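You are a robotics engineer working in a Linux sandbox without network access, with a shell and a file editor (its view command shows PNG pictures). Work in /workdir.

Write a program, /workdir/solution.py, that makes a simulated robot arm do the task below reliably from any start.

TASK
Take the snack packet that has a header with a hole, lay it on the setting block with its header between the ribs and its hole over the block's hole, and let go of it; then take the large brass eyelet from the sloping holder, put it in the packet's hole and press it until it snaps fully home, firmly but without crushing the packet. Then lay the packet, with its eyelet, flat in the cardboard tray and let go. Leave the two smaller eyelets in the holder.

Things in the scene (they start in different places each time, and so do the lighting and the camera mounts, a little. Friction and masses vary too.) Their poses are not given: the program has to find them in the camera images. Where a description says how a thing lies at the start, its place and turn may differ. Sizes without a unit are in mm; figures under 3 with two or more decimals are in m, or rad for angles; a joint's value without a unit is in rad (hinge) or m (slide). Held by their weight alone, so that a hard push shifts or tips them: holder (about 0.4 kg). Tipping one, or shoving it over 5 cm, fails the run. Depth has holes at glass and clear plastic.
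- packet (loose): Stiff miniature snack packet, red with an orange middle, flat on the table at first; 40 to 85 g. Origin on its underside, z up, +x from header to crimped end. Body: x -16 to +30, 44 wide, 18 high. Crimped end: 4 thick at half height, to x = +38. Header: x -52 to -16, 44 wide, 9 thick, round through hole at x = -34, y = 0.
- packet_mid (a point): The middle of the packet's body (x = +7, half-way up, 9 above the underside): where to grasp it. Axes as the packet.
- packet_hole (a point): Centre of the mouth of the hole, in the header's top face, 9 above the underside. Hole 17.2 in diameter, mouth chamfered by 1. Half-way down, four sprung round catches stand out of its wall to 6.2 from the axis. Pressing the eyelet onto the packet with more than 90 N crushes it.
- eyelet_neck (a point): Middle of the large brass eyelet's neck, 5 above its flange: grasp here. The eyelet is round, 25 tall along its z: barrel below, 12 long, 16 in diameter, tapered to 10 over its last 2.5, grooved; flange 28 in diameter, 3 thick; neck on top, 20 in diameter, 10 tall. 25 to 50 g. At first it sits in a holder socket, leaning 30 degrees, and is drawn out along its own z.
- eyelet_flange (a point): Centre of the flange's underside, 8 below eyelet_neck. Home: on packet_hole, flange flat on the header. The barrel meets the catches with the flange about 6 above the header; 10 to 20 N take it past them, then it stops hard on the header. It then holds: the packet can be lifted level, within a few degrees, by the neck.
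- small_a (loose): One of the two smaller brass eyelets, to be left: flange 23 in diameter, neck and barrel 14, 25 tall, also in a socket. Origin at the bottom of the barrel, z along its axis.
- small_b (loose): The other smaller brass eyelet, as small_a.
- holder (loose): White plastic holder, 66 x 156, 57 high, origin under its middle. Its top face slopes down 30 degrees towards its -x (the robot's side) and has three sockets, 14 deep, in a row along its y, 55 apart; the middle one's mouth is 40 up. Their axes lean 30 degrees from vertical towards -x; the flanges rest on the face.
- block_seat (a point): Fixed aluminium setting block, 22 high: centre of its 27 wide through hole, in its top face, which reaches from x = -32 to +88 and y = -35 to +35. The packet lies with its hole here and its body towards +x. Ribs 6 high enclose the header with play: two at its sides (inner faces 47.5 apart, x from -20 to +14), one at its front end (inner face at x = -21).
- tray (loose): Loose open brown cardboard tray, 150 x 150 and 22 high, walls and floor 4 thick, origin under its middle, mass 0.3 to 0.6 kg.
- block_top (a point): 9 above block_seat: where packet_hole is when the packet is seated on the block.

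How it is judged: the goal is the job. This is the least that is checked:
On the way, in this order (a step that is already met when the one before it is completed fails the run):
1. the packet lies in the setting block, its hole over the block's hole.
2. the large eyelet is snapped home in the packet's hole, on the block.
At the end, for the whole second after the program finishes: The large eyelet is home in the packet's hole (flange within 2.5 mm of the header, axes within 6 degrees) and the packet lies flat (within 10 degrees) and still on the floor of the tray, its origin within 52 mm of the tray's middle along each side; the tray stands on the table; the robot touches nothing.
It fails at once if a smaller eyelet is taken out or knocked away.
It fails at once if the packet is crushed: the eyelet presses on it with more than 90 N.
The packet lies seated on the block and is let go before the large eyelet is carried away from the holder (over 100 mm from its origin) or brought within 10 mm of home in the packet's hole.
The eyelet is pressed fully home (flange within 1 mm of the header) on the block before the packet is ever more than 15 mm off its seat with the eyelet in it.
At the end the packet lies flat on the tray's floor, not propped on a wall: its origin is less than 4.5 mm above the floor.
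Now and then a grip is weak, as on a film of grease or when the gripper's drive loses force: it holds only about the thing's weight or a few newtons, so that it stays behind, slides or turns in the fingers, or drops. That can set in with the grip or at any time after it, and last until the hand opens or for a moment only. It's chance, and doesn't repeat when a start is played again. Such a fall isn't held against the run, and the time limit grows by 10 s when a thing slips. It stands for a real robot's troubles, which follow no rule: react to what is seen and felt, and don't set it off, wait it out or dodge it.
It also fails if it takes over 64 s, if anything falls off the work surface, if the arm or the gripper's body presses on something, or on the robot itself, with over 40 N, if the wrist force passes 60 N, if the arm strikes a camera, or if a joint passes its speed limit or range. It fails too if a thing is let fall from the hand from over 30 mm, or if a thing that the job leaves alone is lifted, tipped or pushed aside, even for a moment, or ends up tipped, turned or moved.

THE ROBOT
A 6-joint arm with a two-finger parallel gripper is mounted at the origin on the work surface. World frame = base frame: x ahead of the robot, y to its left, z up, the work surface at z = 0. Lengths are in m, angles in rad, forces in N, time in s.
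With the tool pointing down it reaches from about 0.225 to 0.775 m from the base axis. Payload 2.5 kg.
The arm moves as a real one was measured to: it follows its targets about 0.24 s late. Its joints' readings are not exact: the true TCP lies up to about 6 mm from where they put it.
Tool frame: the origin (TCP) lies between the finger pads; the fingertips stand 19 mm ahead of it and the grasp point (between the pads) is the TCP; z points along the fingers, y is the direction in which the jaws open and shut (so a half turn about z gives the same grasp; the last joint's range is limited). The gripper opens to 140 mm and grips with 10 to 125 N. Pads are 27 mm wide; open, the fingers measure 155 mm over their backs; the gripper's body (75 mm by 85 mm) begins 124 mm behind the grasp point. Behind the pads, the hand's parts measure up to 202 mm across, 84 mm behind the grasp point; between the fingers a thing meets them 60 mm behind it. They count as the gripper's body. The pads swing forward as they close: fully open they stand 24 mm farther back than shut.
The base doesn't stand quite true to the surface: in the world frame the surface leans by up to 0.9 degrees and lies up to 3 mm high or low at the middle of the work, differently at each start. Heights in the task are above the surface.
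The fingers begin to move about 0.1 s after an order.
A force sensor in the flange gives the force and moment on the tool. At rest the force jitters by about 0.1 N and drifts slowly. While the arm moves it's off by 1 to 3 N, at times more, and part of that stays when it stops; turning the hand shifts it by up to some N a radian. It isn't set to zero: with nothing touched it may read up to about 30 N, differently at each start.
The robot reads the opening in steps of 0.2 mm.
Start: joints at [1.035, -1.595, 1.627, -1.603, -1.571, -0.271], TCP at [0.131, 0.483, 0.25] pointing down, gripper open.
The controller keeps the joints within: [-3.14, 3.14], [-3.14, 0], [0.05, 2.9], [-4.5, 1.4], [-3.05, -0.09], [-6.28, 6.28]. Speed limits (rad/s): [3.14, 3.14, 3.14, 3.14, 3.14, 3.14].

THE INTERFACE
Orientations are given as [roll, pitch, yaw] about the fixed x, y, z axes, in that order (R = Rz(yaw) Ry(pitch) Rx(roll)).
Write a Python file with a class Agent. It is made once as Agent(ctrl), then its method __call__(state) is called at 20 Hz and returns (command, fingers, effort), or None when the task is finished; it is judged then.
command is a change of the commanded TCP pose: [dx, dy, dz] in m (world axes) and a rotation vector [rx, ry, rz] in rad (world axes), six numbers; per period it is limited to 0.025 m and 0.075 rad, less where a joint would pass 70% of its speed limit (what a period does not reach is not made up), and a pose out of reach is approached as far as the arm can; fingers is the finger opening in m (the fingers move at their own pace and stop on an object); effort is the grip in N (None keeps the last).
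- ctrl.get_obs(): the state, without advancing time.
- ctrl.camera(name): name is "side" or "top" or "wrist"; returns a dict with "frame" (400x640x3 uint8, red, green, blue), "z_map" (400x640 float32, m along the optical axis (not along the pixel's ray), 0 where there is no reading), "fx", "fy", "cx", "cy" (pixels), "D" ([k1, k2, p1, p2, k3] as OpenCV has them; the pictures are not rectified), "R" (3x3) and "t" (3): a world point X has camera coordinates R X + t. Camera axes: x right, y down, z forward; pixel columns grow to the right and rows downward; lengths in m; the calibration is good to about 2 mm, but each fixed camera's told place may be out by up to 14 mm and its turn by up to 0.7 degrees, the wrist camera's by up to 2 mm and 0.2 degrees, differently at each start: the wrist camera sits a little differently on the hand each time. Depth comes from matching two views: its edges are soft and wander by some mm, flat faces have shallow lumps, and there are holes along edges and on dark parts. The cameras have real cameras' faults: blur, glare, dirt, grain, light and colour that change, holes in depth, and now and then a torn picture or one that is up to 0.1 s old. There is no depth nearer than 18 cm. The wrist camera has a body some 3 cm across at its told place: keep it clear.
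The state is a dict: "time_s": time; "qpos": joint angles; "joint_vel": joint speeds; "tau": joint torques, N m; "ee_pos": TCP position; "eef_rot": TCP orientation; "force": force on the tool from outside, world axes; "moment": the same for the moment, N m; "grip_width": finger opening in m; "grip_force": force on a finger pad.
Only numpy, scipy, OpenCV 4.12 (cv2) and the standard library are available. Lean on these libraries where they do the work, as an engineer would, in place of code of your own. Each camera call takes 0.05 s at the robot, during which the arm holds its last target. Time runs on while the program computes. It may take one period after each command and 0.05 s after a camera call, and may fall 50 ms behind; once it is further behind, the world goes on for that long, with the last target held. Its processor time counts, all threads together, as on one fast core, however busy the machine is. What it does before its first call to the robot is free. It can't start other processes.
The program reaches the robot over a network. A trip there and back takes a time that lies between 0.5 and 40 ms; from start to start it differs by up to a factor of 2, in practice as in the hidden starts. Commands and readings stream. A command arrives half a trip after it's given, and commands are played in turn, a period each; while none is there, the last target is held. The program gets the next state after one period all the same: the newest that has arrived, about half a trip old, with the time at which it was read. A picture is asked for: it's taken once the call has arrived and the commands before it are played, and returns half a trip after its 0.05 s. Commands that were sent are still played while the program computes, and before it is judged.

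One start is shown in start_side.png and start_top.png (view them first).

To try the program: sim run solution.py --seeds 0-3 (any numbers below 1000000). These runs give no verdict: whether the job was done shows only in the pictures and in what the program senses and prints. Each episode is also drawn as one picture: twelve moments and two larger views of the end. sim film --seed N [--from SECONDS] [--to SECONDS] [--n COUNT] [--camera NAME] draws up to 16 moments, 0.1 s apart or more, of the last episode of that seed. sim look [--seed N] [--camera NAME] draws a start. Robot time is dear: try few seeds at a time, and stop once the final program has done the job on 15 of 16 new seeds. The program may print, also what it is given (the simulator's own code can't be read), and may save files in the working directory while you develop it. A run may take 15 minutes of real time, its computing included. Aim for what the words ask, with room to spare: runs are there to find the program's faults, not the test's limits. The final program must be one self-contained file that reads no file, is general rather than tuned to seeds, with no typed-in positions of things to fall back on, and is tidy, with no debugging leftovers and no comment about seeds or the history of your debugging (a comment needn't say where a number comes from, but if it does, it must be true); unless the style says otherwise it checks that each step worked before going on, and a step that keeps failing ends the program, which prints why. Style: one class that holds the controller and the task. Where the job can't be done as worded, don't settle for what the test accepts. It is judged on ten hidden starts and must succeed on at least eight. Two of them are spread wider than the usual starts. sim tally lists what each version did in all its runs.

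View /workdir/start_side.png

View /workdir/start_top.png

```bash
cd /workdir; ls -la; sim --help; nproc; python3 -V; python3 -c "import matplotlib"
```

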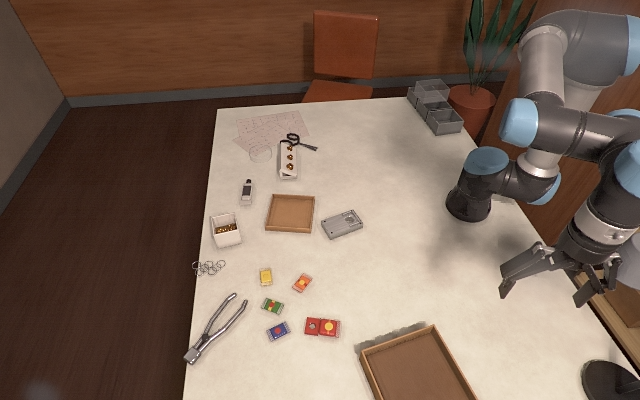

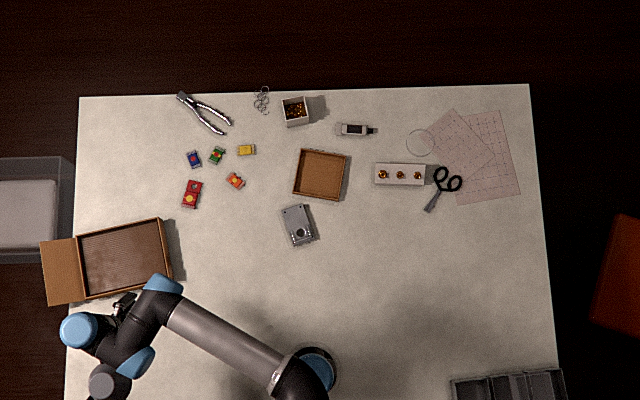

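```text
total 812
drwxr-xr-x  3 agent agent   4096 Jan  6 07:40 .
drwxr-xr-x 23 root  root    4096 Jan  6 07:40 ..
drwxr-xr-x  2 agent agent   4096 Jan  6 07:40 pics
-rw-r--r--  1 agent agent 344309 Jan  1  1970 start_side.png
-rw-r--r--  1 agent agent 470659 Jan  1  1970 start_top.png
usage: sim [-h] {run,look,film,tally} ...

positional arguments:
  {run,look,film,tally}

options:
  -h, --help            show this help message and exit
4
Python 3.13.15
Traceback (most recent call last):
  File "<string>", line 1, in <module>
    import matplotlib
ModuleNotFoundError: No module named 'matplotlib'
```

```bash
cd /workdir; for c in run look film tally; do sim $c --help; done; ls pics; for s in 1 2 3 4 5 6; do sim look --seed $s --camera top; done; ls pics
```

```text
usage: sim run [-h] [--seeds SEEDS] [--film] program

positional arguments:
  program

options:
  -h, --help     show this help message and exit
  --seeds SEEDS
  --film
usage: sim look [-h] [--seed SEED] [--camera CAMERA]

options:
  -h, --help       show this help message and exit
  --seed SEED
  --camera CAMERA
usage: sim film [-h] [--seed SEED] [--from START] [--to STOP] [--n N]
                [--camera CAMERA]

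options:
  -h, --help       show this help message and exit
  --seed SEED
  --from START
  --to STOP
  --n N
  --camera CAMERA
usage: sim tally [-h] [program]

positional arguments:
  program

options:
  -h, --help  show this help message and exit
picture: /workdir/pics/look_1.png
picture: /workdir/pics/look_2.png
picture: /workdir/pics/look_3.png
picture: /workdir/pics/look_4.png
picture: /workdir/pics/look_5.png
picture: /workdir/pics/look_6.png
look_1.png
look_2.png
look_3.png
look_4.png
look_5.png
look_6.png
```

```bash
cd /workdir; for s in 7 8 9 10 11 12; do sim look --seed $s --camera top >/dev/null; done; python3 -c "
import cv2,numpy as np
im=[cv2.imread(f'pics/look_{i}.png') for i in range(1,13)]
print(im[0].shape)
for k in range(2):
  cv2.imwrite(f'm{k}.png',np.vstack([np.hstack(im[6*k+i:6*k+i+2]) for i in (0,2,4)]))"
```

View /workdir/m0.png

View /workdir/m1.png

```text
(400, 640, 3)
```

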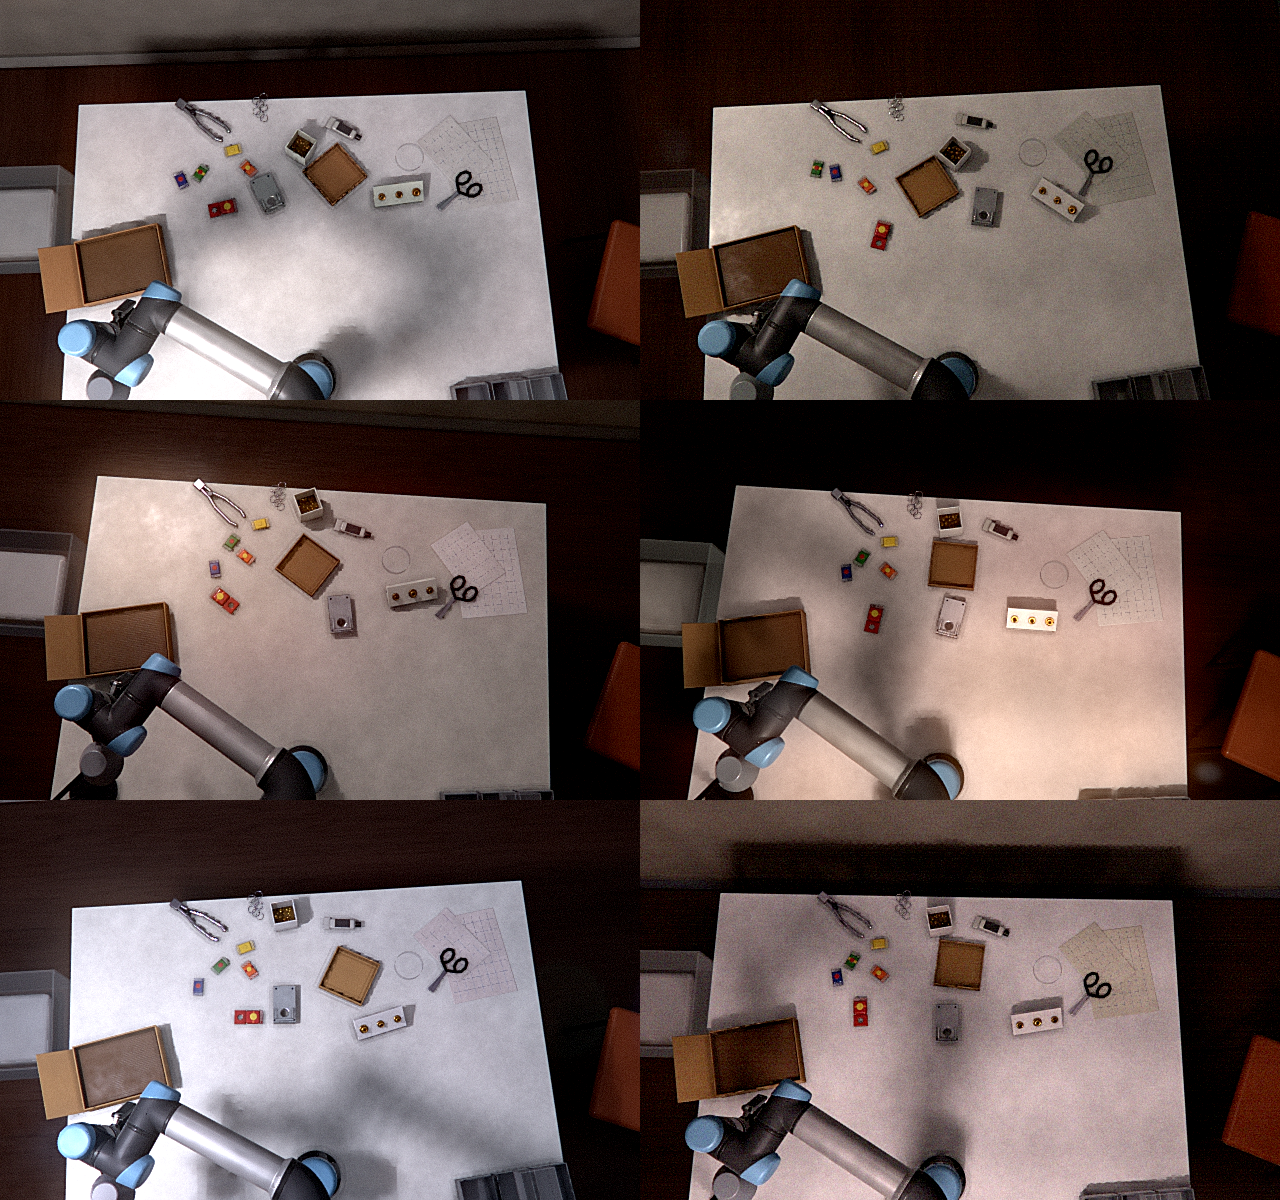

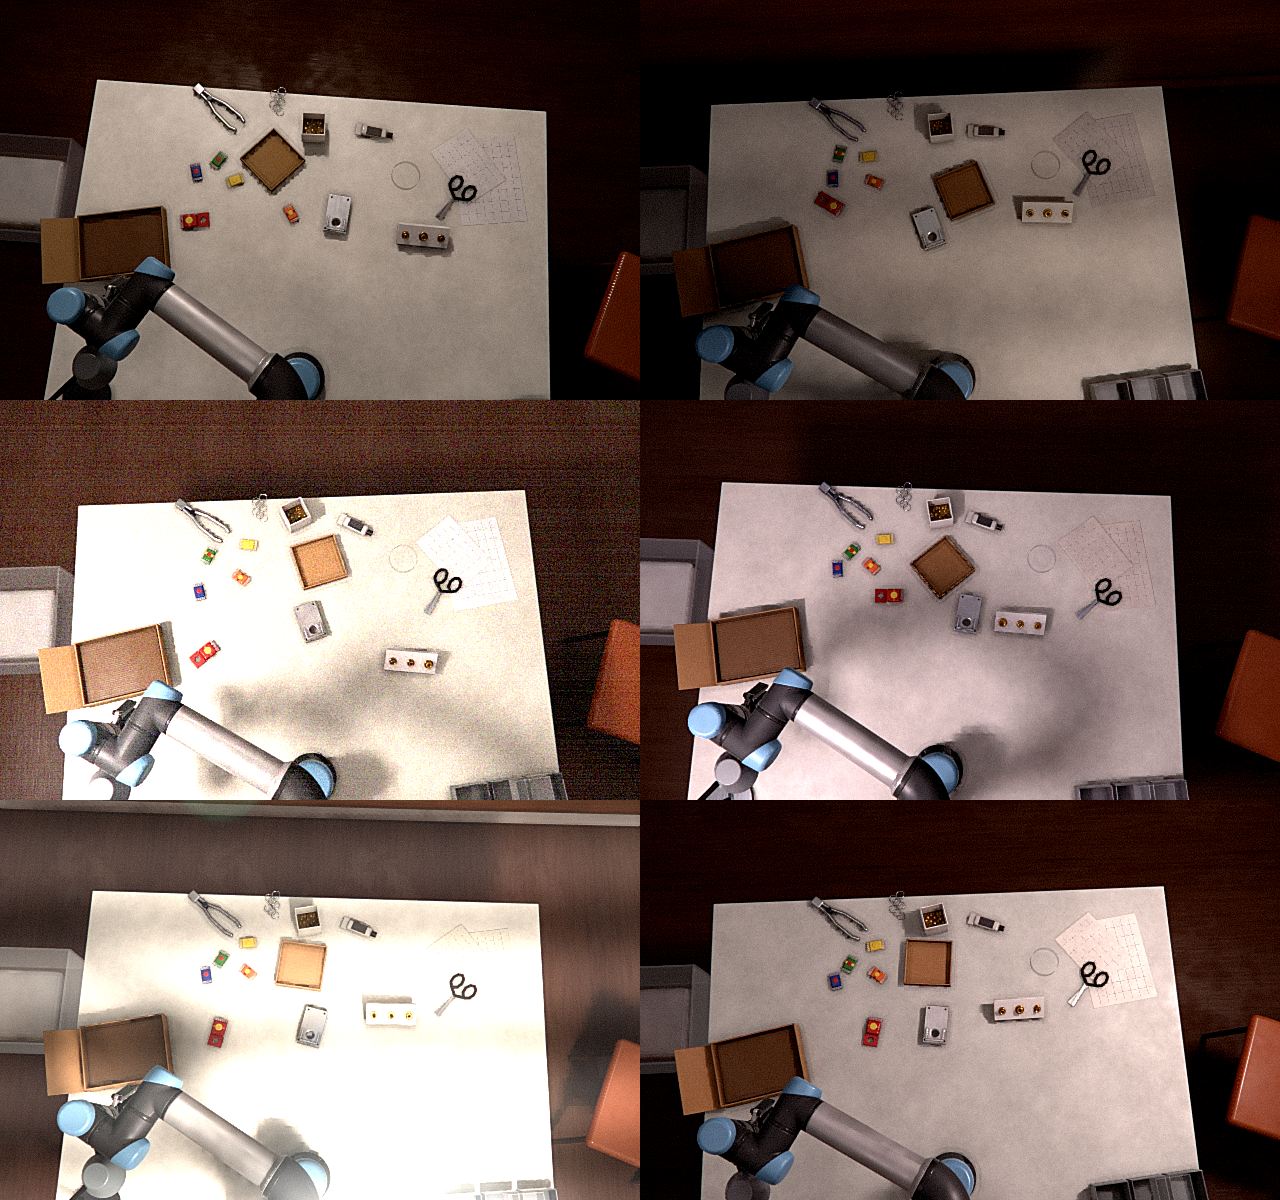

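```bash
cd /workdir; mkdir -p d; cat > probe.py <<'E'
import numpy as np, pickle, time, os
from scipy.spatial.transform import Rotation as Ro
class Agent:
    def __init__(s,ctrl):
        s.c=ctrl; s.g=None; s.log=[]; s.pics=[]
    def __call__(s,st):
        s.st=st
        if s.g is None:
            s.p=np.array(st['ee_pos']); s.R=Ro.from_euler('xyz',st['eef_rot']); s.g=s.run(); s.w=0.14
            print(st)
        s.log.append((dict(st),s.p.copy(),s.R.as_rotvec(),s.w))
        r=next(s.g,None)
        if r is None: pickle.dump((s.log,s.pics),open(f'd/probe_{int(time.time())}.pk','wb'))
        return r
    def snap(s,n):
        c=s.c.camera(n); s.pics.append((n,c,s.c.get_obs()))
    def move(s,p,R,T):
        p0,R0=s.p.copy(),s.R; rv=(R*R0.inv()).as_rotvec(); n=int(T*20)
        for i in range(1,n+1):
            u=i/n; u=u*u*(3-2*u)
            pn=p0+(np.array(p)-p0)*u; Rn=Ro.from_rotvec(rv*u)*R0
            d=np.r_[pn-s.p,(Rn*s.R.inv()).as_rotvec()]; s.p,s.R=pn,Rn
            yield d,s.w,None
    def wait(s,T):
        for i in range(int(T*20)): yield np.zeros(6),s.w,None
    def run(s):
        for n in('top','top','side','wrist'): s.snap(n)
        R=s.R
        for p in ([.45,.28,.2],[.45,0,.2],[.45,-.25,.2],[.45,-.25,.13],[.45,0,.1],[.45,.28,.1]):
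            yield from s.move(p,R,1.5); yield from s.wait(.8); s.snap('wrist'); s.snap('wrist')
        s.w=0; yield from s.wait(2); s.snap('wrist')
        s.w=0.06; yield from s.wait(1); s.snap('wrist')
E
time sim run probe.py --seeds 1; ls d pics
```

```text
seed 1: ran (19.54 s, 0.06 s of it while the program computed)
  peaks (forces smoothed over 0.04 s; joint_speed as a share of its limit): {'wrist_N': 1.02, 'joint_speed': 0.24}
  printed:
    {'time_s': 0.0, 'qpos': array([ 1.0347  , -1.5945  ,  1.6272  , -1.6035  , -1.5708  , -0.271296]), 'joint_vel': array([-0.00039452,  0.00019195, -0.00162967,  0.00012008,  0.00091468,
            0.00115999]), 'tau': array([-3.55204923e-01, -2.24515810e+01, -2.37080282e+01, -2.64026362e+00,
           -9.57656272e-03,  3.61086394e-03]), 'ee_pos': array([0.13085404, 0.48258225, 0.25019886]), 'eef_rot': array([ 3.14158813e+00, -2.55450898e-06,  1.30599600e+00]), 'force': array([ 0.48189892, -5.19252096, -2.08059232]), 'moment': array([-0.05113994,  0.01965995, -0.05128141]), 'grip_force': 0.0, 'grip_width': 0.140008}
seed 1 drawn, picture: /workdir/pics/film_1_1.png
1 run
d:
probe_1799221382.pk

pics:
film_1_1.png
look_1.png
look_10.png
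look_11.png
look_12.png
look_2.png
look_3.png
look_4.png
look_5.png
look_6.png
look_7.png
look_8.png
look_9.png

real	0m36.658s
user	0m0.024s
sys	0m0.011s
```

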